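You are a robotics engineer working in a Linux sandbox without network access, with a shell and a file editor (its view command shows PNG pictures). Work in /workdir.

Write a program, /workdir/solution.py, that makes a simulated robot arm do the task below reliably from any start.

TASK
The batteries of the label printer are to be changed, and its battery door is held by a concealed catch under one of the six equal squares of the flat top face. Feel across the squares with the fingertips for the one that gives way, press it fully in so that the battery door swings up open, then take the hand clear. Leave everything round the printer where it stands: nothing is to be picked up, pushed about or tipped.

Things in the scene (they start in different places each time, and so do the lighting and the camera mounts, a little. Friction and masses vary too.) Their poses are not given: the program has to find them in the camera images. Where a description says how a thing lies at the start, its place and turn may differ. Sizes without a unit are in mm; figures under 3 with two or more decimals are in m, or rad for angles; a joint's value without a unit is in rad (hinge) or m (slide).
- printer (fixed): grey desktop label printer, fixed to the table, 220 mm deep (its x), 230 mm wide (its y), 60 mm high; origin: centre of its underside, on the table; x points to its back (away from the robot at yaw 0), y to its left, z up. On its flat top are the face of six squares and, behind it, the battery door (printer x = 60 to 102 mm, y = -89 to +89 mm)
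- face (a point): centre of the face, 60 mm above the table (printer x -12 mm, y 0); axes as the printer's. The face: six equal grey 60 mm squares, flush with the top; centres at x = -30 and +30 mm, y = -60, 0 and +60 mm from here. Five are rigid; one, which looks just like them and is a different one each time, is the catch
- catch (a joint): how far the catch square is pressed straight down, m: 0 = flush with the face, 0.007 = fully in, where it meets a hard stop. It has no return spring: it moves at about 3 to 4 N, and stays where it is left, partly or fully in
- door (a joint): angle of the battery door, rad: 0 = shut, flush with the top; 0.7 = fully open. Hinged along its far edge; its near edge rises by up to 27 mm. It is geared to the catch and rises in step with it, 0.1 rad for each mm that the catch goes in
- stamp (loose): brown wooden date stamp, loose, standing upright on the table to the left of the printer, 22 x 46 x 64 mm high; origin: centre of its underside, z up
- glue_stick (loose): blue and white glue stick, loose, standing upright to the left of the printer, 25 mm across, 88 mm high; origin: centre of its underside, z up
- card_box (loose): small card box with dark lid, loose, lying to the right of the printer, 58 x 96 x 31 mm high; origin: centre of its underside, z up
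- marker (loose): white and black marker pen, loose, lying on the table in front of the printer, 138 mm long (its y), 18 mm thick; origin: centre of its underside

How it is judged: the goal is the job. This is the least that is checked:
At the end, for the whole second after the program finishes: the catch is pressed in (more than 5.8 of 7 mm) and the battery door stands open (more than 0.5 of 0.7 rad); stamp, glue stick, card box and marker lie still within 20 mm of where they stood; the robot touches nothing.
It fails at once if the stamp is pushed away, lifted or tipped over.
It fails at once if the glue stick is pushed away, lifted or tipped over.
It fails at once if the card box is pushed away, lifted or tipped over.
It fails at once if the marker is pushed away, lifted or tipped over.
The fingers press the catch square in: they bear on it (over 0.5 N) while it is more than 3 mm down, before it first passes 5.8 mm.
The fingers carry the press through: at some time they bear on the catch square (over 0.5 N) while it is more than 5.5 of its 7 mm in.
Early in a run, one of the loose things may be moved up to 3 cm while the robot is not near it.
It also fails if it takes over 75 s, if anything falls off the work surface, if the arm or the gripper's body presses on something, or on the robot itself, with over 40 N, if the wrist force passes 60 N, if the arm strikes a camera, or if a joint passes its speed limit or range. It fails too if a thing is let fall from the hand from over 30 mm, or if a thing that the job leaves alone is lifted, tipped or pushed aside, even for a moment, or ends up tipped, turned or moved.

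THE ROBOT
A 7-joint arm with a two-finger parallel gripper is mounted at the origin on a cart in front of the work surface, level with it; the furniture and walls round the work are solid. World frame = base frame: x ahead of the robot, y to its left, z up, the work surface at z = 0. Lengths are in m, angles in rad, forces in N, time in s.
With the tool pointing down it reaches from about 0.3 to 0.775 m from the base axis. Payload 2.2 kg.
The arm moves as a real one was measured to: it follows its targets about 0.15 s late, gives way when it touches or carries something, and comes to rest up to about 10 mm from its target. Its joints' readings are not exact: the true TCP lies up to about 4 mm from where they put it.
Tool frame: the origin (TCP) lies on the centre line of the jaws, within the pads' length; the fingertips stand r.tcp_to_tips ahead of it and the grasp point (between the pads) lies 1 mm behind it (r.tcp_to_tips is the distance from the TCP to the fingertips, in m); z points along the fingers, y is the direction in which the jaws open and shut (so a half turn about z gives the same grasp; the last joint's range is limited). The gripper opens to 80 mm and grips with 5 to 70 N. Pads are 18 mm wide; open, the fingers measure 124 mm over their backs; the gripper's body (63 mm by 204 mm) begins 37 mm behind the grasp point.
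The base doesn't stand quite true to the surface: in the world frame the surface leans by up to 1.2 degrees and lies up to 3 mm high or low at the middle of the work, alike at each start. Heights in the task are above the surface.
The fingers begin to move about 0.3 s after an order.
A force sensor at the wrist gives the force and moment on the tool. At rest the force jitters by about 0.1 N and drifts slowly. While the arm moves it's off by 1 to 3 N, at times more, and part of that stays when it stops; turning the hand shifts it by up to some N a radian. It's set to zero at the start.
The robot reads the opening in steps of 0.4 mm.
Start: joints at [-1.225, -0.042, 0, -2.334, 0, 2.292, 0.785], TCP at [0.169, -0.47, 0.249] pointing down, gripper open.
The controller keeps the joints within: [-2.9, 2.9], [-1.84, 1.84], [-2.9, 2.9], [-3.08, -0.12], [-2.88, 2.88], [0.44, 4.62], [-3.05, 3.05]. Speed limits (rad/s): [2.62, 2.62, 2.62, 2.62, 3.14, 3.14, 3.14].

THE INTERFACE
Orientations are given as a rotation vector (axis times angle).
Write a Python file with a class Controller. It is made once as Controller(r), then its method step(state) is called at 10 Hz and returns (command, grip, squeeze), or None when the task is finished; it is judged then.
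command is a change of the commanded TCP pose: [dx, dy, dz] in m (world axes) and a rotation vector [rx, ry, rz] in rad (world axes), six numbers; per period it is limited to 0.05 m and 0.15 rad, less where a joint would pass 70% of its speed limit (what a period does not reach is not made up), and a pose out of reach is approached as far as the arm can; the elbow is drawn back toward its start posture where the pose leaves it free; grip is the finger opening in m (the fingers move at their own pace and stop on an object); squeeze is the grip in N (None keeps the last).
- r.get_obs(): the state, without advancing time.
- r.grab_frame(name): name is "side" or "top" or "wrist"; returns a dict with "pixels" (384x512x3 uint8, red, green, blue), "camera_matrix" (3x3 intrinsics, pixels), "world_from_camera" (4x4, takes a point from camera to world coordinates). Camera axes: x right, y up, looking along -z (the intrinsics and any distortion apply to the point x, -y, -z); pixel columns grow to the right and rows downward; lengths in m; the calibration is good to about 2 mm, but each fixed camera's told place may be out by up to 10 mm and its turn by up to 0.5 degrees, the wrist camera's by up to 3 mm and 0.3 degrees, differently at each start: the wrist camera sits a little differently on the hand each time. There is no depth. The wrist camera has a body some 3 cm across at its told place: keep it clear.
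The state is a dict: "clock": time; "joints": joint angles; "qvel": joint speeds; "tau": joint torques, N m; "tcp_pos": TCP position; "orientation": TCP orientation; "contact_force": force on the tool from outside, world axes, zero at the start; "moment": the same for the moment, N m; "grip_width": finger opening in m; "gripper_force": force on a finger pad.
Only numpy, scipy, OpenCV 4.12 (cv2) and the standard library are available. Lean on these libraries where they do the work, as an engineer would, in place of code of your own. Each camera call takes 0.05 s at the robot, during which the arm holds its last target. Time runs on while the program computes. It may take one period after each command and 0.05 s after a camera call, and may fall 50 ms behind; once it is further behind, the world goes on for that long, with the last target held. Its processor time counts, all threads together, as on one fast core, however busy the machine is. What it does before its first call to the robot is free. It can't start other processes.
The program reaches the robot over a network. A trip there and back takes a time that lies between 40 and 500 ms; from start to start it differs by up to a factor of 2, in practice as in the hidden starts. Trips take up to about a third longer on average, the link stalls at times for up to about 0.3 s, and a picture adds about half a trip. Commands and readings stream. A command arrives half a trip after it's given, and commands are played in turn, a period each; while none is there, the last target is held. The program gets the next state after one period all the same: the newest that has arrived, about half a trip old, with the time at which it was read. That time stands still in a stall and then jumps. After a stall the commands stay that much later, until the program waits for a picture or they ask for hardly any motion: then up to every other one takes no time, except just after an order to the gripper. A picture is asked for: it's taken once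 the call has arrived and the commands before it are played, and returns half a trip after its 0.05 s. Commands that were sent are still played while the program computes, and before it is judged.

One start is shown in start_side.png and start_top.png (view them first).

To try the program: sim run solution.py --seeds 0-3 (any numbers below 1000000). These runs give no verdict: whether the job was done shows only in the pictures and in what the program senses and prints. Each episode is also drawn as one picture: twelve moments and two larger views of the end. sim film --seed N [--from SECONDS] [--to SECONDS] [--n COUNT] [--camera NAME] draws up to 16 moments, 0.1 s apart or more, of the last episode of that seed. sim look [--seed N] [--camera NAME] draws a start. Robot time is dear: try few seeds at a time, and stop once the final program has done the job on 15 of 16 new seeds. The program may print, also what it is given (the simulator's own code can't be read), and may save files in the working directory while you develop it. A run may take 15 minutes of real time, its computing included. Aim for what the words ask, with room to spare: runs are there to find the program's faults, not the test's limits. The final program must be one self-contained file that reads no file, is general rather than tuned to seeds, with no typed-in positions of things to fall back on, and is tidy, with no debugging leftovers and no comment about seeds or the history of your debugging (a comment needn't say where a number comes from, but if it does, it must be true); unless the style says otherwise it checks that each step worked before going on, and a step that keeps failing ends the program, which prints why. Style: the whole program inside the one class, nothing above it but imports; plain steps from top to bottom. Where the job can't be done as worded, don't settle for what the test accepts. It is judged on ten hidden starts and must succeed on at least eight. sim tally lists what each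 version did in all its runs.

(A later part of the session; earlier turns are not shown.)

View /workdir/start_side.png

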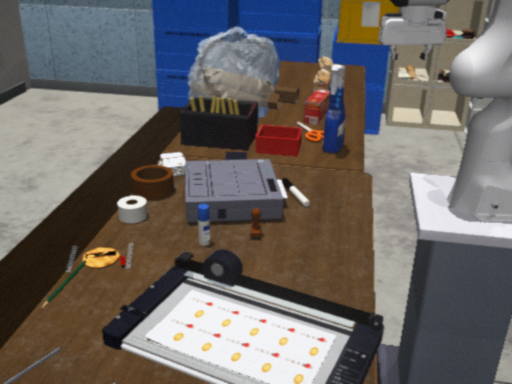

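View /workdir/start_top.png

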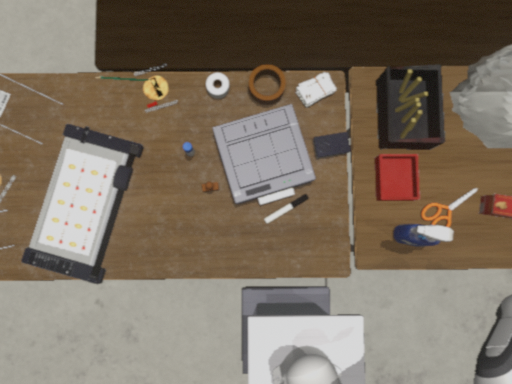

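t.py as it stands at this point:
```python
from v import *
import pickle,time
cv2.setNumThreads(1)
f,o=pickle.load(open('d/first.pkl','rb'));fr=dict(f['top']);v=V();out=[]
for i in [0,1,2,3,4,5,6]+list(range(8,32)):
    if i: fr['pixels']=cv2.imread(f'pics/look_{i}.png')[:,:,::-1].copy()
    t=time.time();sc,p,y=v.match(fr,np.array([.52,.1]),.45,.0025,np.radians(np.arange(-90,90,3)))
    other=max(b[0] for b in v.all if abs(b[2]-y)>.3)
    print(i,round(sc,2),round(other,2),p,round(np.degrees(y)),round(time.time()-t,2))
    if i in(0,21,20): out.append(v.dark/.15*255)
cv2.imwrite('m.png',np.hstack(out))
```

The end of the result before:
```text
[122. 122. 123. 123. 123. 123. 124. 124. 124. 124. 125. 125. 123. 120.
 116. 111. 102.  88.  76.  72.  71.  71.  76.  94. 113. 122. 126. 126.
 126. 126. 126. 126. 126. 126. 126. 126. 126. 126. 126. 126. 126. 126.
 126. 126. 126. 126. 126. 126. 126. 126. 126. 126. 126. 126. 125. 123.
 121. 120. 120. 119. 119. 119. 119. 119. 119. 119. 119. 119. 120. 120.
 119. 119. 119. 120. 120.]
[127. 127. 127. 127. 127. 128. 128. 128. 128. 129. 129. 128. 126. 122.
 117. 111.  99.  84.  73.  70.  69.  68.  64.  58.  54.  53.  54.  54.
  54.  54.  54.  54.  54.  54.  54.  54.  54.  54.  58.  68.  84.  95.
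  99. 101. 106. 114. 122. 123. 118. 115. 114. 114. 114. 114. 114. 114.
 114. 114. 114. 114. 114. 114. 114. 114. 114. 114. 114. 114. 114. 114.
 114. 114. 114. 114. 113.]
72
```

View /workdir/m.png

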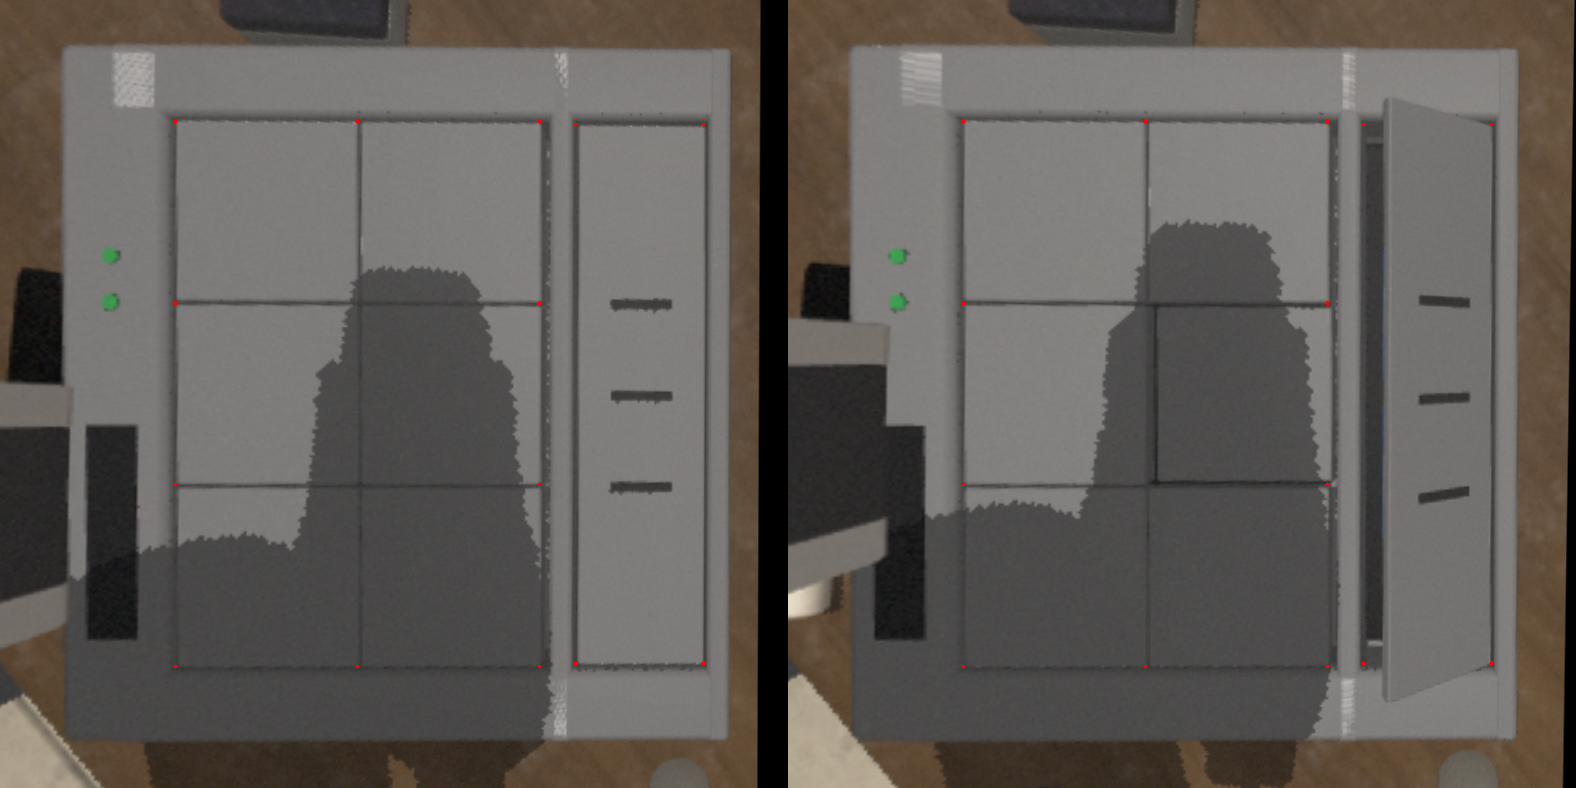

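```bash
cd /workdir; cat > solution.py <<'E'
import cv2
import numpy as np
from scipy.spatial.transform import Rotation


class Controller:
    """Finds the printer, feels its six squares for the catch, presses it home and withdraws."""

    # The printer, in its own frame (m).
    TOP = 0.060
    FACE_X = -0.012
    SQUARE = 0.060
    DOOR_NEAR, DOOR_FAR, DOOR_HALF = 0.060, 0.102, 0.089
    STROKE = 0.007
    # The squares in the order they are felt, as offsets from the centre of the face.
    SQUARES = [(-0.03, -0.06), (0.03, -0.06), (0.03, 0.0), (-0.03, 0.0), (-0.03, 0.06), (0.03, 0.06)]

    # Heights of the fingertips (m).
    TRAVEL_Z = 0.41             # above the tall clutter on the table
    LOOK_Z = 0.22               # the wrist camera sees the printer's whole top
    HOVER = 0.020               # above the face, between presses

    PERIOD = 0.1
    FEEL_SPEED = 0.018          # m/s
    FIRM_FORCE = 10.0           # N, well above what moves the catch
    FORCE_LIMIT = 30.0          # N
    MIN_MATCH = 0.45
    TIME_LIMIT = 66.0           # s, no press starts later than this

    class Failure(Exception):
        """A step could not be done."""

    def __init__(self, r):
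        cv2.setNumThreads(1)
        self.r = r
        self.state = r.get_obs()
        self.target = np.array(self.state["tcp_pos"])
        self.target_turn = Rotation.from_rotvec(self.state["orientation"])
        self.centre, self.yaw = None, None
        self.commands = self.run()

    def step(self, state):
        self.state = state
        command = next(self.commands, None)
        return None if command is None else (command, 0.0, 30.0)

    # Vision

    @staticmethod
    def turned(points, yaw):
        return np.asarray(points) @ Rotation.from_euler("z", yaw).as_matrix()[:2, :2].T

    def plan_view(self, frame, centre, yaw, half, pitch):
        """The picture laid on the plane of the printer's top; columns run along yaw."""
        n = round(half / pitch)
        corners = np.float32([[0, 0], [2 * n, 0], [2 * n, 2 * n], [0, 2 * n]])
        points = np.c_[centre + self.turned((corners - n) * pitch, yaw), np.full(4, self.TOP)]
        pose = frame["world_from_camera"]
        rays = (points - pose[:3, 3]) @ pose[:3, :3] * [1, -1, -1] @ frame["camera_matrix"].T
        warp = cv2.getPerspectiveTransform(corners, np.float32(rays[:, :2] / rays[:, 2:]))
        grey = cv2.cvtColor(frame["pixels"], cv2.COLOR_RGB2GRAY)
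        return cv2.warpPerspective(grey, warp, (2 * n + 1, 2 * n + 1),
                                   flags=cv2.INTER_LINEAR | cv2.WARP_INVERSE_MAP)

    def seam_template(self, pitch):
        """A drawing of the seams round the squares and the door, and the printer's origin in it."""
        xs = self.FACE_X + self.SQUARE * np.array([-1, 0, 1])
        ys = self.SQUARE * np.array([-1.5, -0.5, 0.5, 1.5])
        seams = [[(x, ys[0]), (x, ys[-1])] for x in xs] + [[(xs[0], y), (xs[-1], y)] for y in ys]
        seams += [[(x, -self.DOOR_HALF), (x, self.DOOR_HALF)] for x in (self.DOOR_NEAR, self.DOOR_FAR)]
        seams += [[(self.DOOR_NEAR, y), (self.DOOR_FAR, y)] for y in (-self.DOOR_HALF, self.DOOR_HALF)]
        origin = np.round(np.array([0.080, 0.108]) / pitch)
        width, height = np.int32(origin + np.round(np.array([0.108, 0.108]) / pitch) + 1)
        drawing = np.zeros((height, width), np.uint8)
        lines = np.int32(np.round((np.array(seams) / pitch + origin) * 16))
        cv2.polylines(drawing, lines, False, 255, 1, cv2.LINE_AA, shift=4)
        return cv2.GaussianBlur(np.float32(drawing), (0, 0), 1), origin

    def match_printer(self, frame, around, half, pitch, yaws):
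        """The score, centre and yaw of the best fit of the seams to the picture's thin dark lines."""
        template, origin = self.seam_template(pitch)
        kernel = np.ones((2 * round(0.005 / pitch) + 1,) * 2, np.uint8)
        fits = []
        for yaw in yaws:
            view = self.plan_view(frame, around, yaw, half, pitch)
            filled = np.float32(cv2.morphologyEx(view, cv2.MORPH_CLOSE, kernel))
            dark = cv2.GaussianBlur(np.minimum((filled - view) / (filled + 10), 0.15), (0, 0), 1)
            _, score, _, corner = cv2.minMaxLoc(cv2.matchTemplate(dark, template, cv2.TM_CCOEFF_NORMED))
            fits.append((score, around + self.turned((corner + origin - len(view) // 2) * pitch, yaw), yaw))
        return max(fits, key=lambda fit: fit[0])
E
cat > t.py <<'E'
from solution import *
import pickle,time
cv2.setNumThreads(1)
f,o=pickle.load(open('d/first.pkl','rb'));fr=dict(f['top']);v=object.__new__(Controller);out=[]
for i in [0,1,2,3,4,5,6]+list(range(8,72)):
    if i: fr['pixels']=cv2.imread(f'pics/look_{i}.png')[:,:,::-1].copy()
    t=time.time();sc,p,y=v.match_printer(fr,np.array([.52,.1]),.45,.0025,np.radians(np.arange(-90,90,2)));t=time.time()-t
    other=v.match_printer(fr,np.array([.52,.1]),.45,.0025,y+np.radians(np.arange(16,344,2)))[0]
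    print(i,round(sc,2),round(other,2),p.round(3),round(np.degrees(y)),round(t,2))
log,fr=pickle.load(open('d/exp.pkl','rb'))
for i in 2,4:
  for dy in 0,1.57,3.14:
    t=time.time();print(v.match_printer(fr[i][1],np.array([.46,.2275]),.16,.0015,.68+dy+np.radians(np.arange(-6,6.1,.5))),time.time()-t)
E
python3 t.py
```

```text
0 0.73 0.58 [0.459 0.227] 38 0.36
1 0.73 0.58 [0.459 0.227] 38 0.37
2 0.78 0.57 [0.525 0.099] -16 0.35
3 0.76 0.56 [0.509 0.082] 4 0.35
4 0.79 0.55 [0.507 0.258] -8 0.32
5 0.75 0.56 [0.532 0.202] -8 0.36
6 0.74 0.57 [0.546 0.109] -8 0.37
8 0.76 0.61 [0.454 0.198] -18 0.36
9 0.73 0.55 [0.452 0.25 ] 0 0.36
10 0.77 0.59 [0.564 0.08 ] 10 0.38
11 0.75 0.53 [0.575 0.104] -14 0.36
12 0.77 0.56 [0.513 0.219] -34 0.37
13 0.75 0.57 [0.515 0.207] -8 0.35
14 0.78 0.55 [0.55  0.132] -12 0.37
15 0.78 0.59 [0.461 0.201] 14 0.37
16 0.76 0.56 [0.481 0.123] -28 0.31
17 0.73 0.54 [0.535 0.142] -4 0.37
18 0.75 0.55 [0.561 0.144] 6 0.37
19 0.73 0.57 [0.493 0.124] -26 0.36
20 0.76 0.57 [0.511 0.214] -16 0.38
21 0.71 0.53 [0.449 0.145] -2 0.35
22 0.76 0.59 [0.441 0.186] -22 0.34
23 0.76 0.56 [0.504 0.076] 4 0.33
24 0.74 0.6 [0.482 0.199] -20 0.37
25 0.69 0.51 [0.532 0.103] 0 0.37
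26 0.76 0.57 [0.443 0.117] 18 0.35
27 0.78 0.55 [0.539 0.199] 22 0.34
28 0.72 0.55 [0.56  0.113] -10 0.34
29 0.78 0.56 [0.494 0.228] 6 0.36
30 0.78 0.61 [0.503 0.187] -14 0.37
31 0.72 0.56 [0.494 0.146] 4 0.36
32 0.75 0.6 [0.545 0.105] 18 0.35
33 0.77 0.6 [0.477 0.232] -10 0.36
34 0.76 0.61 [0.437 0.194] -6 0.34
35 0.71 0.51 [0.442 0.158] -2 0.36
36 0.79 0.57 [0.531 0.198] 10 0.35
37 0.75 0.55 [0.495 0.102] -4 0.35
38 0.79 0.62 [0.449 0.118] -8 0.36
39 0.78 0.52 [0.519 0.08 ] 4 0.38
40 0.76 0.59 [0.483 0.19 ] 0 0.35
41 0.74 0.51 [0.516 0.051] -46 0.37
42 0.72 0.56 [0.497 0.164] 26 0.37
43 0.75 0.57 [0.527 0.148] 20 0.38
44 0.78 0.6 [0.528 0.079] 20 0.35
45 0.76 0.58 [0.506 0.08 ] 18 0.37
46 0.77 0.56 [0.481 0.112] 20 0.37
47 0.74 0.58 [0.519 0.053] 24 0.35
48 0.75 0.51 [0.557 0.138] 4 0.35
49 0.73 0.56 [0.454 0.132] 26 0.36
50 0.8 0.6 [0.433 0.222] 10 0.39
51 0.74 0.56 [0.53  0.169] 22 0.35
52 0.81 0.56 [0.578 0.116] -14 0.37
53 0.73 0.57 [0.468 0.203] -14 0.37
54 0.68 0.53 [0.483 0.13 ] 0 0.36
55 0.72 0.56 [0.495 0.215] 0 0.37
56 0.78 0.58 [0.484 0.253] 16 0.39
57 0.73 0.56 [0.52  0.128] 26 0.36
58 0.78 0.6 [0.477 0.134] -14 0.39
59 0.76 0.62 [0.448 0.237] 10 0.33
60 0.76 0.57 [0.54  0.172] -12 0.33
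61 0.74 0.53 [0.522 0.038] 18 0.34
62 0.77 0.57 [0.551 0.123] 22 0.32
63 0.73 0.57 [0.48  0.256] 2 0.36
64 0.74 0.57 [0.517 0.21 ] -10 0.36
65 0.76 0.55 [0.546 0.178] -6 0.35
66 0.73 0.53 [0.55  0.231] 16 0.33
67 0.74 0.57 [0.544 0.143] 20 0.32
68 0.73 0.55 [0.451 0.125] -2 0.32
69 0.74 0.56 [0.503 0.196] 10 0.32
70 0.73 0.6 [0.487 0.195] 26 0.3
71 0.78 0.59 [0.448 0.161] 12 0.34
(0.6313894391059875, array([0.46732235, 0.21605958]), np.float64(0.68)) 0.06313133239746094
(0.43617331981658936, array([0.49029146, 0.21147104]), np.float64(2.25)) 0.056359052658081055
(0.42363885045051575, array([0.44885016, 0.20088833]), np.float64(3.828726646259972)) 0.06148409843444824
(0.6004288196563721, array([0.46732235, 0.21605958]), np.float64(0.68)) 0.06283736228942871
(0.32716235518455505, array([0.49029146, 0.21147104]), np.float64(2.25)) 0.06675863265991211
(0.4247123599052429, array([0.44861836, 0.20098664]), np.float64(3.8200000000000003)) 0.06423425674438477
```

```bash
cd /workdir; cat > solution.py <<'E'
import cv2
import numpy as np
from scipy.spatial.transform import Rotation


class Controller:
    """Finds the printer, feels its squares for the catch, presses that home and withdraws.

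    The steps are generators that yield one command per control period.
    """

    # The printer, in its own frame (m).
    TOP = 0.060
    FACE_X = -0.012
    SQUARE = 0.060
    STROKE = 0.007
    DOOR_NEAR, DOOR_FAR, DOOR_HALF = 0.060, 0.102, 0.089
    # Offsets of the squares from the centre of the face; each adjoins the one before it.
    SQUARES = [(-0.03, 0.06), (-0.03, 0.0), (-0.03, -0.06), (0.03, -0.06), (0.03, 0.0), (0.03, 0.06)]

    # Motion.
    PERIOD = 0.1            # s
    TRAVEL_Z = 0.42         # m, TCP height that clears the tall clutter on the table
    LOOK_Z = 0.22           # m, TCP height from which the wrist camera sees the printer's top
    HOVER = 0.020           # m, fingertips above the face between presses
    FEEL_SPEED = 0.018      # m/s
    MAX_LEAD = 0.028        # m, how far the target may run below the hand; this bounds the force
    FIRM_FORCE = 10.0       # N, well above what moves the catch
    FORCE_LIMIT = 35.0      # N
    MAX_MISS = 0.010        # m, from a square's centre; the fingertips still fit inside it
    LAST_PRESS = 62.0       # s, leaves time to finish a press and withdraw

    # Vision.
    MIN_TOP_SCORE = 0.55
    MIN_WRIST_SCORE = 0.40
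    OPEN_GAP = 0.005        # m, width of the dark gap in front of an open door

    class Failure(Exception):
        """A step could not be done."""

    def __init__(self, r):
        cv2.setNumThreads(1)
        self.r = r
        self.state = r.get_obs()
        self.target = np.array(self.state["tcp_pos"])
        self.target_turn = Rotation.from_rotvec(self.state["orientation"])
        self.centre, self.yaw = None, None
        self.commands = self.run()

    def step(self, state):
        self.state = state
        command = next(self.commands, None)
        # The fingers stay shut, so that their tips act as one probe.
        return None if command is None else (command, 0.0, 30.0)

    # ---- The job ----

    def run(self):
        try:
            self.find_printer()
            yield from self.travel_to_printer()
            yield from self.locate_face()
            catch = yield from self.feel_for_catch()
            yield from self.confirm_door(catch)
            print("Done: the catch is in, the door is open and the hand is clear.")
        except self.Failure as reason:
            print(f"Giving up: {reason}.")
            yield from self.move(np.r_[self.target[:2], max(self.target[2], self.LOOK_Z)])

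    def find_printer(self):
        """Searches the top camera's picture of the whole area in front of the robot."""
        for _ in range(3):
            score, self.centre, self.yaw = self.match_printer(
                self.r.grab_frame("top"), around=np.array([0.5, 0.0]), half=0.5, pitch=0.0025,
                yaws=np.radians(np.arange(-90, 90, 2)))
            if score >= self.MIN_TOP_SCORE:
                print(f"Printer found (match {score:.2f}).")
                return
        raise self.Failure("the top camera does not show the printer")

    def travel_to_printer(self):
        yield from self.move(np.r_[self.target[:2], self.TRAVEL_Z])
        yield from self.move(np.r_[self.centre, self.TRAVEL_Z], self.yaw)

    def locate_face(self):
        """Refines the printer's pose with the wrist camera, from higher up if a view is poor."""
        for extra_height in (0.0, 0.03, 0.06):
            frame = yield from self.look(self.LOOK_Z + extra_height)
            score, centre, yaw = self.match_printer(
                frame, around=self.centre, half=0.15, pitch=0.0015,
                yaws=self.yaw + np.radians(np.arange(-6, 6.1, 0.5)))
            if score >= self.MIN_WRIST_SCORE:
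                self.centre, self.yaw = centre, yaw
                print(f"Face located: printer at {centre.round(3)}, yaw {np.degrees(yaw):.0f} deg "
                      f"(match {score:.2f}).")
                return
        raise self.Failure("the wrist camera does not show the squares")

    def feel_for_catch(self):
        """Presses square after square until one stops clearly lower than its neighbour."""
        face_z = self.TOP + self.r.tcp_to_tips + 0.008      # errs high until the face has been touched
        for force in (self.FIRM_FORCE, 1.5 * self.FIRM_FORCE):
            stops = []
            for index, square in enumerate(self.SQUARES):
                stops.append((yield from self.press(square, face_z, force)))
                face_z = max(stops[-2:])
                sunk = face_z - min(stops[-2:])
                if sunk > 0.6 * self.STROKE:
                    catch = square if stops[-1] < face_z else self.SQUARES[index - 1]
                    print(f"Square {catch} gave way by {1000 * sunk:.1f} mm.")
                    return catch, face_z
            yield from self.locate_face()
        raise self.Failure("none of the squares gives way")

    def confirm_door(self, catch):
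        """Takes the hand clear and looks at the door; presses again, harder, if it is not open."""
        for presses_left in (2, 1, 0):
            gap = self.door_gap((yield from self.look(self.LOOK_Z)))
            print(f"Gap in front of the door: {1000 * gap:.1f} mm.")
            if gap >= self.OPEN_GAP:
                return
            if presses_left:
                yield from self.press(*catch, 1.5 * self.FIRM_FORCE)
        raise self.Failure("the catch was pressed to its stop but the door does not look open")

    # ---- Touch ----

    def press(self, square, face_z, force):
        """Presses a square as far as it goes and lifts off; returns the TCP height where it stopped."""
        spot = self.centre + self.turned(np.add(square, (self.FACE_X, 0.0)), self.yaw)
        for _ in range(3):
            if self.state["clock"] > self.LAST_PRESS:
                raise self.Failure("there is no time left for another press")
            yield from self.move(np.r_[spot, face_z + self.HOVER], self.yaw, speed=0.15)
            yield from self.settle()
            stop = yield from self.push_down(spot, face_z, force)
            yield from self.move(np.r_[self.target[:2], max(face_z, stop[2]) + self.HOVER], speed=0.10)
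            miss = np.linalg.norm(stop[:2] - spot)
            print(f"Square {square}: stopped at z = {1000 * stop[2]:.1f} mm, {1000 * miss:.1f} mm off centre.")
            if miss <= self.MAX_MISS:
                return stop[2]
        raise self.Failure("the fingertips keep missing the middle of the square")

    def push_down(self, spot, face_z, force):
        """Descends on a spot until the hand stands still under the force; returns where that is."""
        unloaded = self.state["contact_force"][2]
        deadline = self.state["clock"] + 7.0
        firm_since, firm_z = None, None
        while self.state["clock"] < deadline:
            now, tcp = self.state["clock"], self.state["tcp_pos"]
            load = self.state["contact_force"][2] - unloaded
            if load > self.FORCE_LIMIT:
                raise self.Failure("the force on the fingertips is too high")
            if tcp[2] < face_z - 0.030:
                raise self.Failure("the fingertips met nothing where the face should be")
            shift = np.zeros(3)
            if load < force:
                firm_since = None
                if tcp[2] - self.target[2] < self.MAX_LEAD:
                    shift[2] = -self.FEEL_SPEED * self.PERIOD
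                if load < 2.0:      # not touching yet: steer on to the spot
                    shift[:2] = 0.08 * (spot - tcp[:2])
            elif firm_since is None or abs(tcp[2] - firm_z) > 0.0003:
                firm_since, firm_z = now, tcp[2]
            elif now - firm_since > 0.35:
                return np.array(tcp)
            yield self.advance(shift)
        raise self.Failure("the press never came to a firm stop")

    # ---- Motion ----

    def advance(self, shift=(0.0, 0.0, 0.0), turn=(0.0, 0.0, 0.0)):
        """One period's command, added to the record of the commanded pose."""
        self.target = self.target + shift
        self.target_turn = Rotation.from_rotvec(turn) * self.target_turn
        return np.r_[shift, turn]

    def move(self, position, yaw=None, speed=0.25):
        """A smooth straight move; with a yaw, the hand also turns to point down at that yaw."""
        shift, turn = position - self.target, np.zeros(3)
        if yaw is not None:
            turn = (Rotation.from_euler("xz", [np.pi, yaw]) * self.target_turn.inv()).as_rotvec()
        duration = 1.5 * max(np.linalg.norm(shift) / speed, np.linalg.norm(turn) / 0.8, 0.2)
        u = np.linspace(0, 1, int(np.ceil(duration / self.PERIOD)) + 1)
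        for share in np.diff(u * u * (3 - 2 * u)):
            yield self.advance(share * shift, share * turn)

    def settle(self):
        """Waits until fresh readings show the hand at rest near its target."""
        since, place = self.state["clock"], self.state["tcp_pos"]
        deadline = since + 4.0
        while self.state["clock"] < deadline:
            yield self.advance()
            now, tcp = self.state["clock"], self.state["tcp_pos"]
            if np.linalg.norm(tcp - place) > 0.001 or np.linalg.norm(tcp - self.target) > 0.020:
                since, place = now, tcp
            elif now - since > 0.15:
                return
        raise self.Failure("the arm does not come to rest at its target")

    def look(self, height):
        """Brings the wrist camera over the printer and returns its picture."""
        yield from self.move(np.r_[self.centre, height], self.yaw)
        yield from self.settle()
        return self.r.grab_frame("wrist")

    # ---- Vision ----

    @staticmethod
    def turned(points, yaw):
        return points @ Rotation.from_euler("z", yaw).as_matrix()[:2, :2].T

    def plan_view(self, frame, centre, yaw, half, pitch):
        """The picture, in grey, laid on the plane of the printer's top; columns advance along yaw."""
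        n = round(half / pitch)
        corners = np.float32([[0, 0], [2 * n, 0], [2 * n, 2 * n], [0, 2 * n]])
        points = np.c_[centre + self.turned((corners - n) * pitch, yaw), np.full(4, self.TOP)]
        pose = frame["world_from_camera"]
        rays = ((points - pose[:3, 3]) @ pose[:3, :3] * [1, -1, -1]) @ frame["camera_matrix"].T
        warp = cv2.getPerspectiveTransform(corners, np.float32(rays[:, :2] / rays[:, 2:]))
        grey = cv2.cvtColor(frame["pixels"], cv2.COLOR_RGB2GRAY)
        return cv2.warpPerspective(grey, warp, (2 * n + 1, 2 * n + 1),
                                   flags=cv2.INTER_LINEAR | cv2.WARP_INVERSE_MAP)

    def seam_template(self, pitch):
        """A drawing of the seams round the squares and the door, and the printer's origin in it."""
        xs = self.FACE_X + self.SQUARE * np.array([-1, 0, 1])
        ys = self.SQUARE * np.array([-1.5, -0.5, 0.5, 1.5])
        seams = [[(x, ys[0]), (x, ys[-1])] for x in xs] + [[(xs[0], y), (xs[-1], y)] for y in ys]
        seams += [[(x, -self.DOOR_HALF), (x, self.DOOR_HALF)] for x in (self.DOOR_NEAR, self.DOOR_FAR)]
        seams += [[(self.DOOR_NEAR, y), (self.DOOR_FAR, y)] for y in (-self.DOOR_HALF, self.DOOR_HALF)]
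        # The drawing covers the printer's top, except the front strip with its dark display.
        origin = np.round(np.array([0.080, 0.108]) / pitch)
        width, height = np.int32(origin + round(0.108 / pitch) + 1)
        drawing = np.zeros((height, width), np.uint8)
        lines = np.int32(np.round((np.array(seams) / pitch + origin) * 16))
        cv2.polylines(drawing, lines, False, 255, 1, cv2.LINE_AA, shift=4)
        return cv2.GaussianBlur(np.float32(drawing), (0, 0), 1), origin

    def match_printer(self, frame, around, half, pitch, yaws):
        """The score, centre and yaw of the best fit of the seams to the picture's thin dark lines."""
        template, origin = self.seam_template(pitch)
        kernel = np.ones((2 * round(0.005 / pitch) + 1,) * 2, np.uint8)
        fits = []
        for yaw in yaws:
            view = self.plan_view(frame, around, yaw, half, pitch)
            filled = np.float32(cv2.morphologyEx(view, cv2.MORPH_CLOSE, kernel))
            dark = cv2.GaussianBlur(np.minimum((filled - view) / (filled + 10), 0.15), (0, 0), 1)
            _, score, _, corner = cv2.minMaxLoc(cv2.matchTemplate(dark, template, cv2.TM_CCOEFF_NORMED))
            fits.append((score, around + self.turned((corner + origin - len(view) // 2) * pitch, yaw), yaw))
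        return max(fits, key=lambda fit: fit[0])

    def door_gap(self, frame):
        """Width of the dark band along the door's near edge: a seam when shut, a wide gap when open."""
        pitch, half = 0.0005, 0.070
        edge = self.centre + self.turned(np.array([self.DOOR_NEAR, 0.0]), self.yaw)
        profile = np.median(self.plan_view(frame, edge, self.yaw, half, pitch), axis=0)
        x = np.linspace(-half, half, len(profile))
        band = profile[(x > -0.004) & (x < 0.016)]
        door = np.median(profile[(x > 0.016) & (x < 0.028)])
        return pitch * np.count_nonzero(band < (band.min() + door) / 2)
E
cat > wrap.py <<'E'

import pickle
Base=Controller
class Controller(Base):
    def __init__(s,r):
        s.log=[];s.fr=[]
        super().__init__(r)
    def look(s,h):
        f=yield from super().look(h); s.fr.append(f); return f
    def step(s,st):
        s.log.append(dict(st,cmd=s.target.copy()))
        c=super().step(st)
        if c is None: pickle.dump((s.log,s.fr,s.centre,s.yaw),open('d/run_%d_%d.pkl'%tuple(s.centre*1e3),'wb'))
        return c
E
cat solution.py wrap.py > g.py; sim run g.py --seeds 20-23
```

```text
seed 20: ran (33.67 s, 0.29 s of it while the program computed)
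  peaks (forces smoothed over 0.04 s; joint_speed as a share of its limit): {'wrist_N': 19.7, 'joint_speed': 0.27}
  printed:
    Printer found (match 0.68).
    Face located: printer at [0.472 0.126], yaw -4 deg (match 0.55).
    Square (-0.03, 0.06): stopped at z = 71.3 mm, 1.7 mm off centre.
    Square (-0.03, 0.0): stopped at z = 72.3 mm, 4.8 mm off centre.
    Square (-0.03, -0.06): stopped at z = 73.2 mm, 5.1 mm off centre.
    Square (0.03, -0.06): stopped at z = 73.2 mm, 3.6 mm off centre.
    Square (0.03, 0.0): stopped at z = 65.3 mm, 3.8 mm off centre.
    Square (0.03, 0.0) gave way by 7.9 mm.
    Gap in front of the door: 7.0 mm.
    Done: the catch is in, the door is open and the hand is clear.
seed 21: ran (25.47 s, 0.26 s of it while the program computed)
  peaks (forces smoothed over 0.04 s; joint_speed as a share of its limit): {'wrist_N': 20.63, 'joint_speed': 0.22}
  printed:
    Printer found (match 0.72).
    Face located: printer at [0.484 0.168], yaw -19 deg (match 0.63).
    Square (-0.03, 0.06): stopped at z = 70.4 mm, 1.4 mm off centre.
    Square (-0.03, 0.0): stopped at z = 71.4 mm, 5.1 mm off centre.
    Square (-0.03, -0.06): stopped at z = 65.4 mm, 4.7 mm off centre.
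    Square (-0.03, -0.06) gave way by 6.0 mm.
    Gap in front of the door: 8.0 mm.
    Done: the catch is in, the door is open and the hand is clear.
seed 22: ran (29.31 s, 0.23 s of it while the program computed)
  peaks (forces smoothed over 0.04 s; joint_speed as a share of its limit): {'wrist_N': 17.15, 'joint_speed': 0.21}
  printed:
    Printer found (match 0.75).
    Face located: printer at [0.55  0.076], yaw 6 deg (match 0.61).
    Square (-0.03, 0.06): stopped at z = 72.1 mm, 2.8 mm off centre.
    Square (-0.03, 0.0): stopped at z = 73.0 mm, 5.3 mm off centre.
    Square (-0.03, -0.06): stopped at z = 74.1 mm, 6.9 mm off centre.
    Square (0.03, -0.06): stopped at z = 66.9 mm, 3.5 mm off centre.
    Square (0.03, -0.06) gave way by 7.1 mm.
    Gap in front of the door: 8.0 mm.
    Done: the catch is in, the door is open and the hand is clear.
seed 23: ran (22.13 s, 0.28 s of it while the program computed)
  peaks (forces smoothed over 0.04 s; joint_speed as a share of its limit): {'wrist_N': 21.28, 'joint_speed': 0.19}
  printed:
    Printer found (match 0.75).
    Face located: printer at [0.498 0.179], yaw -18 deg (match 0.57).
    Square (-0.03, 0.06): stopped at z = 63.2 mm, 1.8 mm off centre.
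    Square (-0.03, 0.0): stopped at z = 71.2 mm, 5.0 mm off centre.
    Square (-0.03, 0.06) gave way by 8.0 mm.
    Gap in front of the door: 8.0 mm.
    Done: the catch is in, the door is open and the hand is clear.
seed 20 drawn, picture: /workdir/pics/film_6_20.png
seed 21 drawn, picture: /workdir/pics/film_6_21.png
seed 22 drawn, picture: /workdir/pics/film_6_22.png
seed 23 drawn, picture: /workdir/pics/film_6_23.png
4 run
```

```bash
cd /workdir; cat > t4.py <<'E'
from solution import *
import pickle,glob
np.set_printoptions(precision=1,suppress=True,linewidth=220)
v=object.__new__(Controller);rows=[]
for fn in sorted(glob.glob('d/run_*')):
    log,fr,v.centre,v.yaw=pickle.load(open(fn,'rb'))
    rows.append(np.vstack([f['pixels'][:,:,::-1] for f in fr[:2]]))
    print(fn,[v.door_gap(f) for f in fr])
    for f in fr:
        e=v.centre+v.turned(np.array([.06,0]),v.yaw)
        print(np.median(v.plan_view(f,e,v.yaw,.07,.0005),axis=0)[126:172].astype(int))
    # lowest TCP height while moving sideways
    P=np.array([l['tcp_pos'] for l in log]);sp=np.linalg.norm(np.diff(P[:,:2],axis=0),axis=1)
    print('min z while sideways',P[1:][sp>.006,2].min(),'max tilt',max(np.degrees(np.arccos(-Rotation.from_rotvec(l['orientation']).as_matrix()[2,2])) for l in log if l['tcp_pos'][2]<.078))
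cv2.imwrite('m.png',np.hstack(rows))
E
python3 t4.py; sim tally
```

View /workdir/m.png

View /workdir/pics/film_6_23.png

```text
d/run_471_126.pkl [np.float64(0.002), np.float64(0.007)]
[102 105 106 107 107 106 106 105 105 104 101  95  88  79  65  54  53  52  92 103 104 105 105 105 105 105 105 105 105 105 105 105 105 105 105 105 105 105 105 105 105 105 105 105 105 105]
[106 108 109 110 110 109 109 108 107 106 102  95  88  76  64  58  51  41  36  34  34  34  34  34  34  34  37  42  53  70  75  79  95  98 101 102 102  89  87  86  86  86  86  86  86  86]
min z while sideways 0.08566191740849906 max tilt 1.274625681473847
d/run_484_168.pkl [np.float64(0.0025), np.float64(0.008)]
[128 130 131 133 135 137 137 133 125 114  82  61  52  51  88 122 135 135 136 136 136 136 136 136 137 137 137 137 137 137 137 137 138 138 138 137 138 138 138 138 138 138 138 138 138 139]
[132 133 134 136 139 141 141 136 127 111  78  61  58  56  54  51  44  37  35  34  35  35  35  34  35  38  55  81  89  96 117 126 123 120 120 120 120 120 120 119 119 119 119 119 119 120]
min z while sideways 0.0837110543083846 max tilt 1.4126995967135756
d/run_497_178.pkl [np.float64(0.0025), np.float64(0.008)]
[111 111 111 111 111 112 112 109 104  95  81  65  59  58  58  97 107 110 110 111 110 110 111 111 111 111 111 111 111 111 111 111 110 111 111 111 111 110 110 110 110 110 110 110 110 110]
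[112 113 113 113 113 113 114 110 104  94  79  62  58  44  31  29  32  34  34  34  34  34  34  35  41  50  58  65  82  88  93 100 106 104  99  98  98  98  98  98  98  98  98  98  98  98]
min z while sideways 0.07799818728030253 max tilt 1.8746947307105688
d/run_550_76.pkl [np.float64(0.0025), np.float64(0.008)]
[124 125 126 126 127 127 127 127 118 110  97  77  58  48  41  89 130 146 154 154 155 155 154 154 154 154 155 154 154 154 154 154 154 154 154 154 154 154 154 154 154 154 154 154 154 154]
[126 127 127 128 128 129 130 127 118 107  91  74  58  53  44  35  29  40  55  57  58  58  57  57  56  54  58  67  78  96 102 113 132 135 121 116 116 116 116 116 116 116 116 116 116 116]
min z while sideways 0.08728549346915127 max tilt 1.3074747959097075
version 1, g.py: 1 runs, on seeds 1; peak wrist force 0 N, highest fall 0 mm, largest shift of a thing to be left alone 0 mm
version 2, g.py: 1 runs, on seeds 1; peak wrist force 17 N, highest fall 0 mm, largest shift of a thing to be left alone 0 mm
version 3, g.py: 4 runs, on seeds 20-23; peak wrist force 21 N, highest fall 0 mm, largest shift of a thing to be left alone 0 mm
The program as it stands hasn't run.
```

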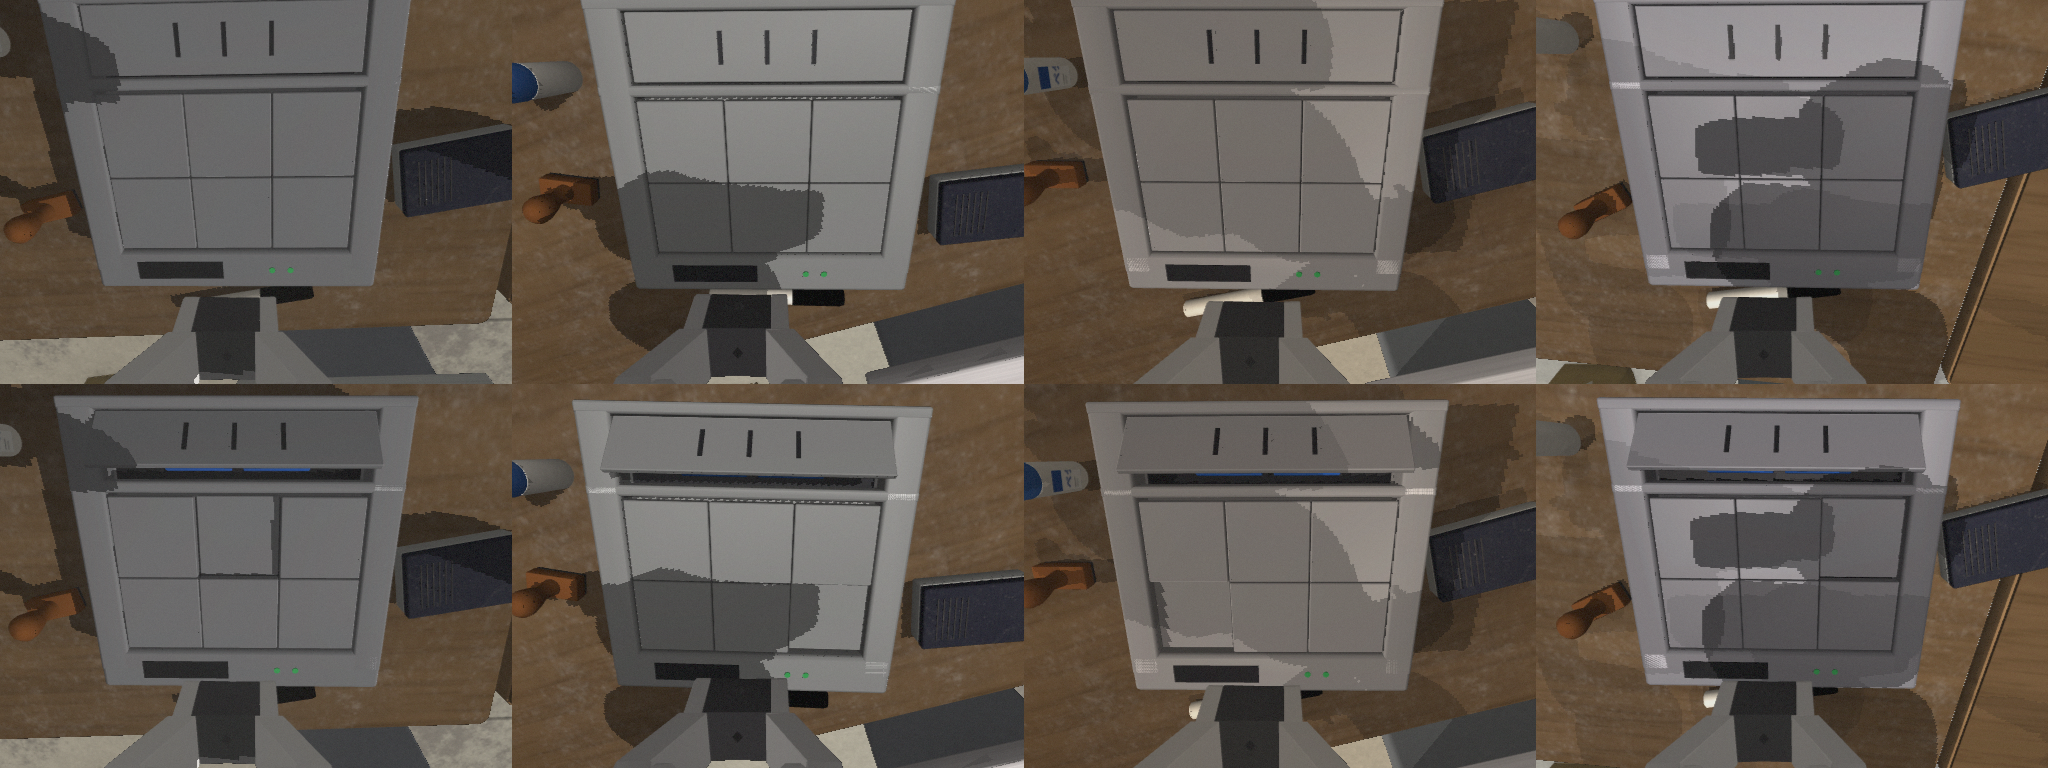

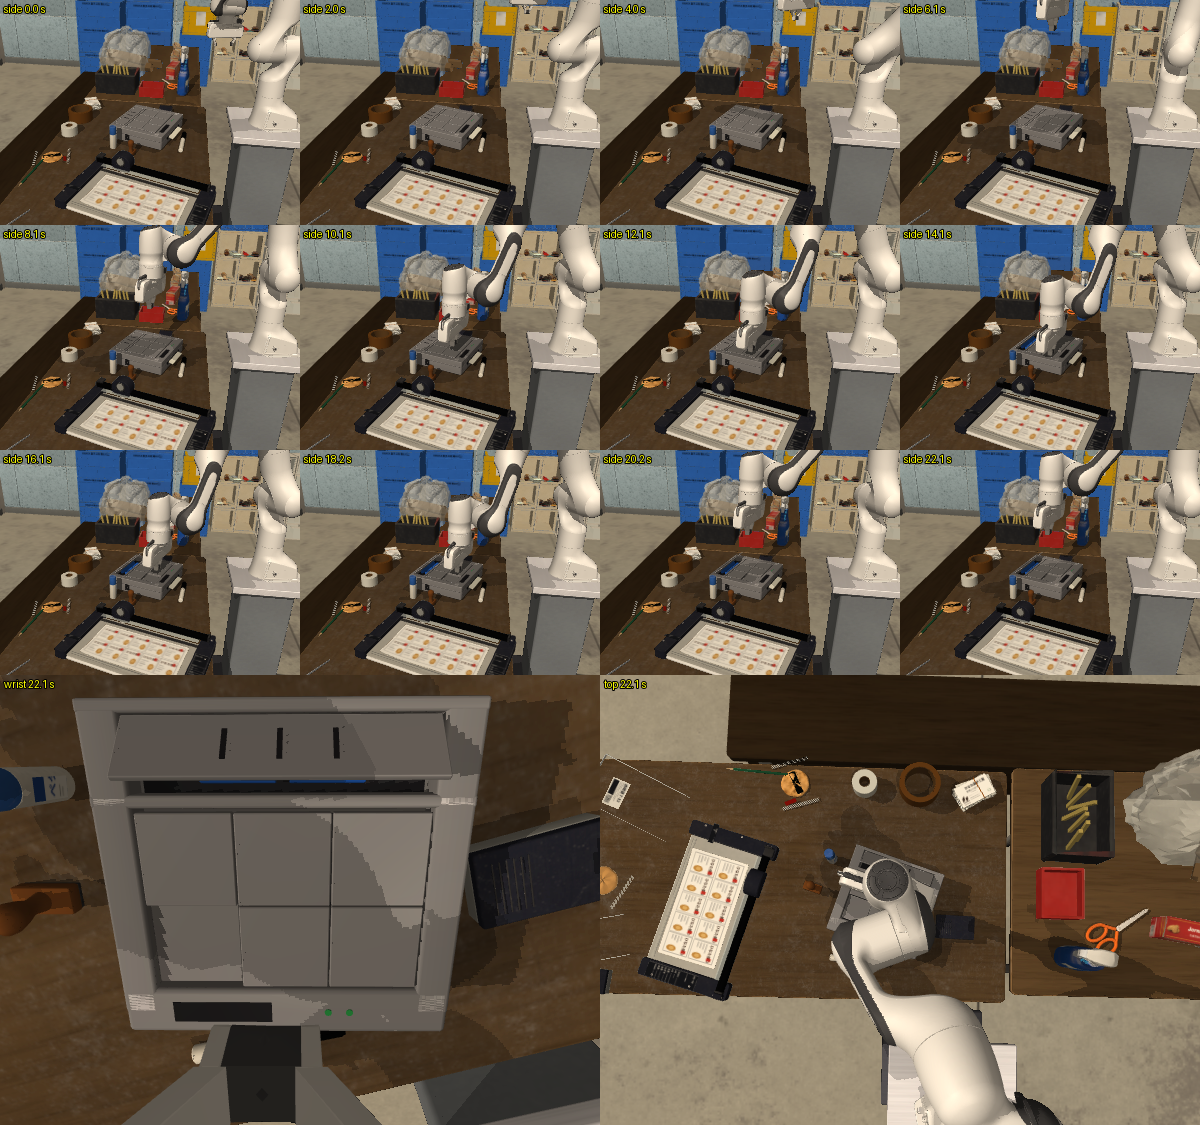

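```bash
cd /workdir; python3 - <<'E'
s=open('solution.py').read()
def rep(a,b):
    global s
    assert s.count(a)==1,a
    s=s.replace(a,b)
rep("HOVER = 0.020 ","HOVER = 0.025 ")
rep("LAST_PRESS = 62.0","LAST_PRESS = 60.0")
rep("(command, 0.0, 30.0)","(command, 0.0, 20.0)")
rep("""        self.centre, self.yaw = None, None
""","""        self.centre, self.yaw = None, None
        # TCP height with the fingertips on the face; it errs high until the face has been touched.
        self.face_z = self.TOP + r.tcp_to_tips + 0.005
""")
rep("self.look(self.LOOK_Z + extra_height)","self.look(self.LOOK_Z + extra_height, ahead=0.015)")
a=s.index("        face_z = self.TOP + self.r.tcp"); b=s.index("    def confirm_door")
s=s[:a]+'''        for force in (self.FIRM_FORCE, 1.5 * self.FIRM_FORCE):
            if force > self.FIRM_FORCE:
                print("No square gave way: looking again and pressing harder.")
                yield from self.locate_face()
            stops = []
            for index, square in enumerate(self.SQUARES):
                stops.append((yield from self.press(square, force)))
                self.face_z = max(stops[-2:])
                sunk = self.face_z - min(stops[-2:])
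                if sunk > 0.6 * self.STROKE:
                    catch = square if stops[-1] < self.face_z else self.SQUARES[index - 1]
                    print(f"Square {catch} is the catch: it lies {1000 * sunk:.1f} mm below its neighbour.")
                    return catch
        raise self.Failure("none of the squares gives way")

'''+s[b:]
rep("self.press(*catch, ","self.press(catch, ")
rep("def press(self, square, face_z, force)","def press(self, square, force)")
rep("np.r_[spot, face_z +","np.r_[spot, self.face_z +")
rep("self.push_down(spot, face_z, force)","self.push_down(spot, force)")
rep("max(face_z, stop[2])","max(self.face_z, stop[2])")
rep("def push_down(self, spot, face_z, force)","def push_down(self, spot, force)")
rep("tcp[2] < face_z -","tcp[2] < self.face_z -")
rep("0.08 * (spot","0.1 * (spot")
rep('''    def look(self, height):
        """Brings the wrist camera over the printer and returns its picture."""
        yield from self.move(np.r_[self.centre, height], self.yaw)
''','''    def look(self, height, ahead=0.0):
        """Brings the hand over the printer, or ahead of its centre, and returns the wrist picture."""
        place = self.centre + self.turned(np.array([ahead, 0.0]), self.yaw)
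        yield from self.move(np.r_[place, height], self.yaw)
''')
open('solution.py','w').write(s)
E
sim run solution.py --seeds 1000-1005
```

```text
seed 1000: ran (22.77 s, 0.27 s of it while the program computed)
  peaks (forces smoothed over 0.04 s; joint_speed as a share of its limit): {'wrist_N': 21.64, 'joint_speed': 0.2}
  printed:
    Printer found (match 0.76).
    Face located: printer at [0.519 0.228], yaw -17 deg (match 0.66).
    Square (-0.03, 0.06): stopped at z = 69.4 mm, 0.5 mm off centre.
    Square (-0.03, 0.0): stopped at z = 63.6 mm, 4.0 mm off centre.
    Square (-0.03, 0.0) is the catch: it lies 5.9 mm below its neighbour.
    Gap in front of the door: 8.5 mm.
    Done: the catch is in, the door is open and the hand is clear.
seed 1001: ran (25.71 s, 0.25 s of it while the program computed)
  peaks (forces smoothed over 0.04 s; joint_speed as a share of its limit): {'wrist_N': 17.47, 'joint_speed': 0.19}
  printed:
    Printer found (match 0.73).
    Face located: printer at [0.535 0.056], yaw 18 deg (match 0.59).
    Square (-0.03, 0.06): stopped at z = 72.7 mm, 1.5 mm off centre.
    Square (-0.03, 0.0): stopped at z = 73.6 mm, 4.0 mm off centre.
    Square (-0.03, -0.06): stopped at z = 67.5 mm, 2.3 mm off centre.
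    Square (-0.03, -0.06) is the catch: it lies 6.0 mm below its neighbour.
    Gap in front of the door: 9.0 mm.
    Done: the catch is in, the door is open and the hand is clear.
seed 1002: ran (34.96 s, 0.25 s of it while the program computed)
  peaks (forces smoothed over 0.04 s; joint_speed as a share of its limit): {'wrist_N': 19.35, 'joint_speed': 0.23}
  printed:
    Printer found (match 0.75).
    Face located: printer at [0.553 0.106], yaw -4 deg (match 0.54).
    Square (-0.03, 0.06): stopped at z = 71.4 mm, 1.4 mm off centre.
    Square (-0.03, 0.0): stopped at z = 72.5 mm, 3.7 mm off centre.
    Square (-0.03, -0.06): stopped at z = 73.4 mm, 4.2 mm off centre.
    Square (0.03, -0.06): stopped at z = 73.4 mm, 2.2 mm off centre.
    Square (0.03, 0.0): stopped at z = 65.6 mm, 3.1 mm off centre.
    Square (0.03, 0.0) is the catch: it lies 7.8 mm below its neighbour.
    Gap in front of the door: 10.0 mm.
    Done: the catch is in, the door is open and the hand is clear.
seed 1003: ran (33.36 s, 0.26 s of it while the program computed)
  peaks (forces smoothed over 0.04 s; joint_speed as a share of its limit): {'wrist_N': 19.0, 'joint_speed': 0.19}
  printed:
    Printer found (match 0.78).
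    Face located: printer at [0.577 0.193], yaw -4 deg (match 0.64).
    Square (-0.03, 0.06): stopped at z = 70.0 mm, 0.8 mm off centre.
    Square (-0.03, 0.0): stopped at z = 71.0 mm, 4.1 mm off centre.
    Square (-0.03, -0.06): stopped at z = 71.9 mm, 4.1 mm off centre.
    Square (0.03, -0.06): stopped at z = 65.0 mm, 2.1 mm off centre.
    Square (0.03, -0.06) is the catch: it lies 7.0 mm below its neighbour.
    Gap in front of the door: 9.0 mm.
    Done: the catch is in, the door is open and the hand is clear.
seed 1004: ran (27.12 s, 0.23 s of it while the program computed)
  peaks (forces smoothed over 0.04 s; joint_speed as a share of its limit): {'wrist_N': 19.15, 'joint_speed': 0.19}
  printed:
    Printer found (match 0.73).
    Face located: printer at [0.537 0.152], yaw 20 deg (match 0.48).
    Square (-0.03, 0.06): stopped at z = 71.1 mm, 1.2 mm off centre.
    Square (-0.03, 0.0): stopped at z = 72.0 mm, 5.5 mm off centre.
    Square (-0.03, -0.06): stopped at z = 65.9 mm, 4.3 mm off centre.
    Square (-0.03, -0.06) is the catch: it lies 6.1 mm below its neighbour.
    Gap in front of the door: 7.5 mm.
    Done: the catch is in, the door is open and the hand is clear.
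seed 1005: ran (36.08 s, 0.21 s of it while the program computed)
  peaks (forces smoothed over 0.04 s; joint_speed as a share of its limit): {'wrist_N': 18.22, 'joint_speed': 0.23}
  printed:
    Printer found (match 0.76).
    Face located: printer at [0.522 0.193], yaw 9 deg (match 0.56).
    Square (-0.03, 0.06): stopped at z = 70.3 mm, 1.0 mm off centre.
    Square (-0.03, 0.0): stopped at z = 71.2 mm, 3.8 mm off centre.
    Square (-0.03, -0.06): stopped at z = 72.2 mm, 4.4 mm off centre.
    Square (0.03, -0.06): stopped at z = 71.9 mm, 2.1 mm off centre.
    Square (0.03, 0.0): stopped at z = 64.1 mm, 4.7 mm off centre.
    Square (0.03, 0.0) is the catch: it lies 7.8 mm below its neighbour.
    Gap in front of the door: 8.5 mm.
    Done: the catch is in, the door is open and the hand is clear.
seed 1000 drawn, picture: /workdir/pics/film_12_1000.png
seed 1001 drawn, picture: /workdir/pics/film_12_1001.png
seed 1002 drawn, picture: /workdir/pics/film_12_1002.png
seed 1003 drawn, picture: /workdir/pics/film_12_1003.png
seed 1004 drawn, picture: /workdir/pics/film_12_1004.png
seed 1005 drawn, picture: /workdir/pics/film_12_1005.png
6 run
```

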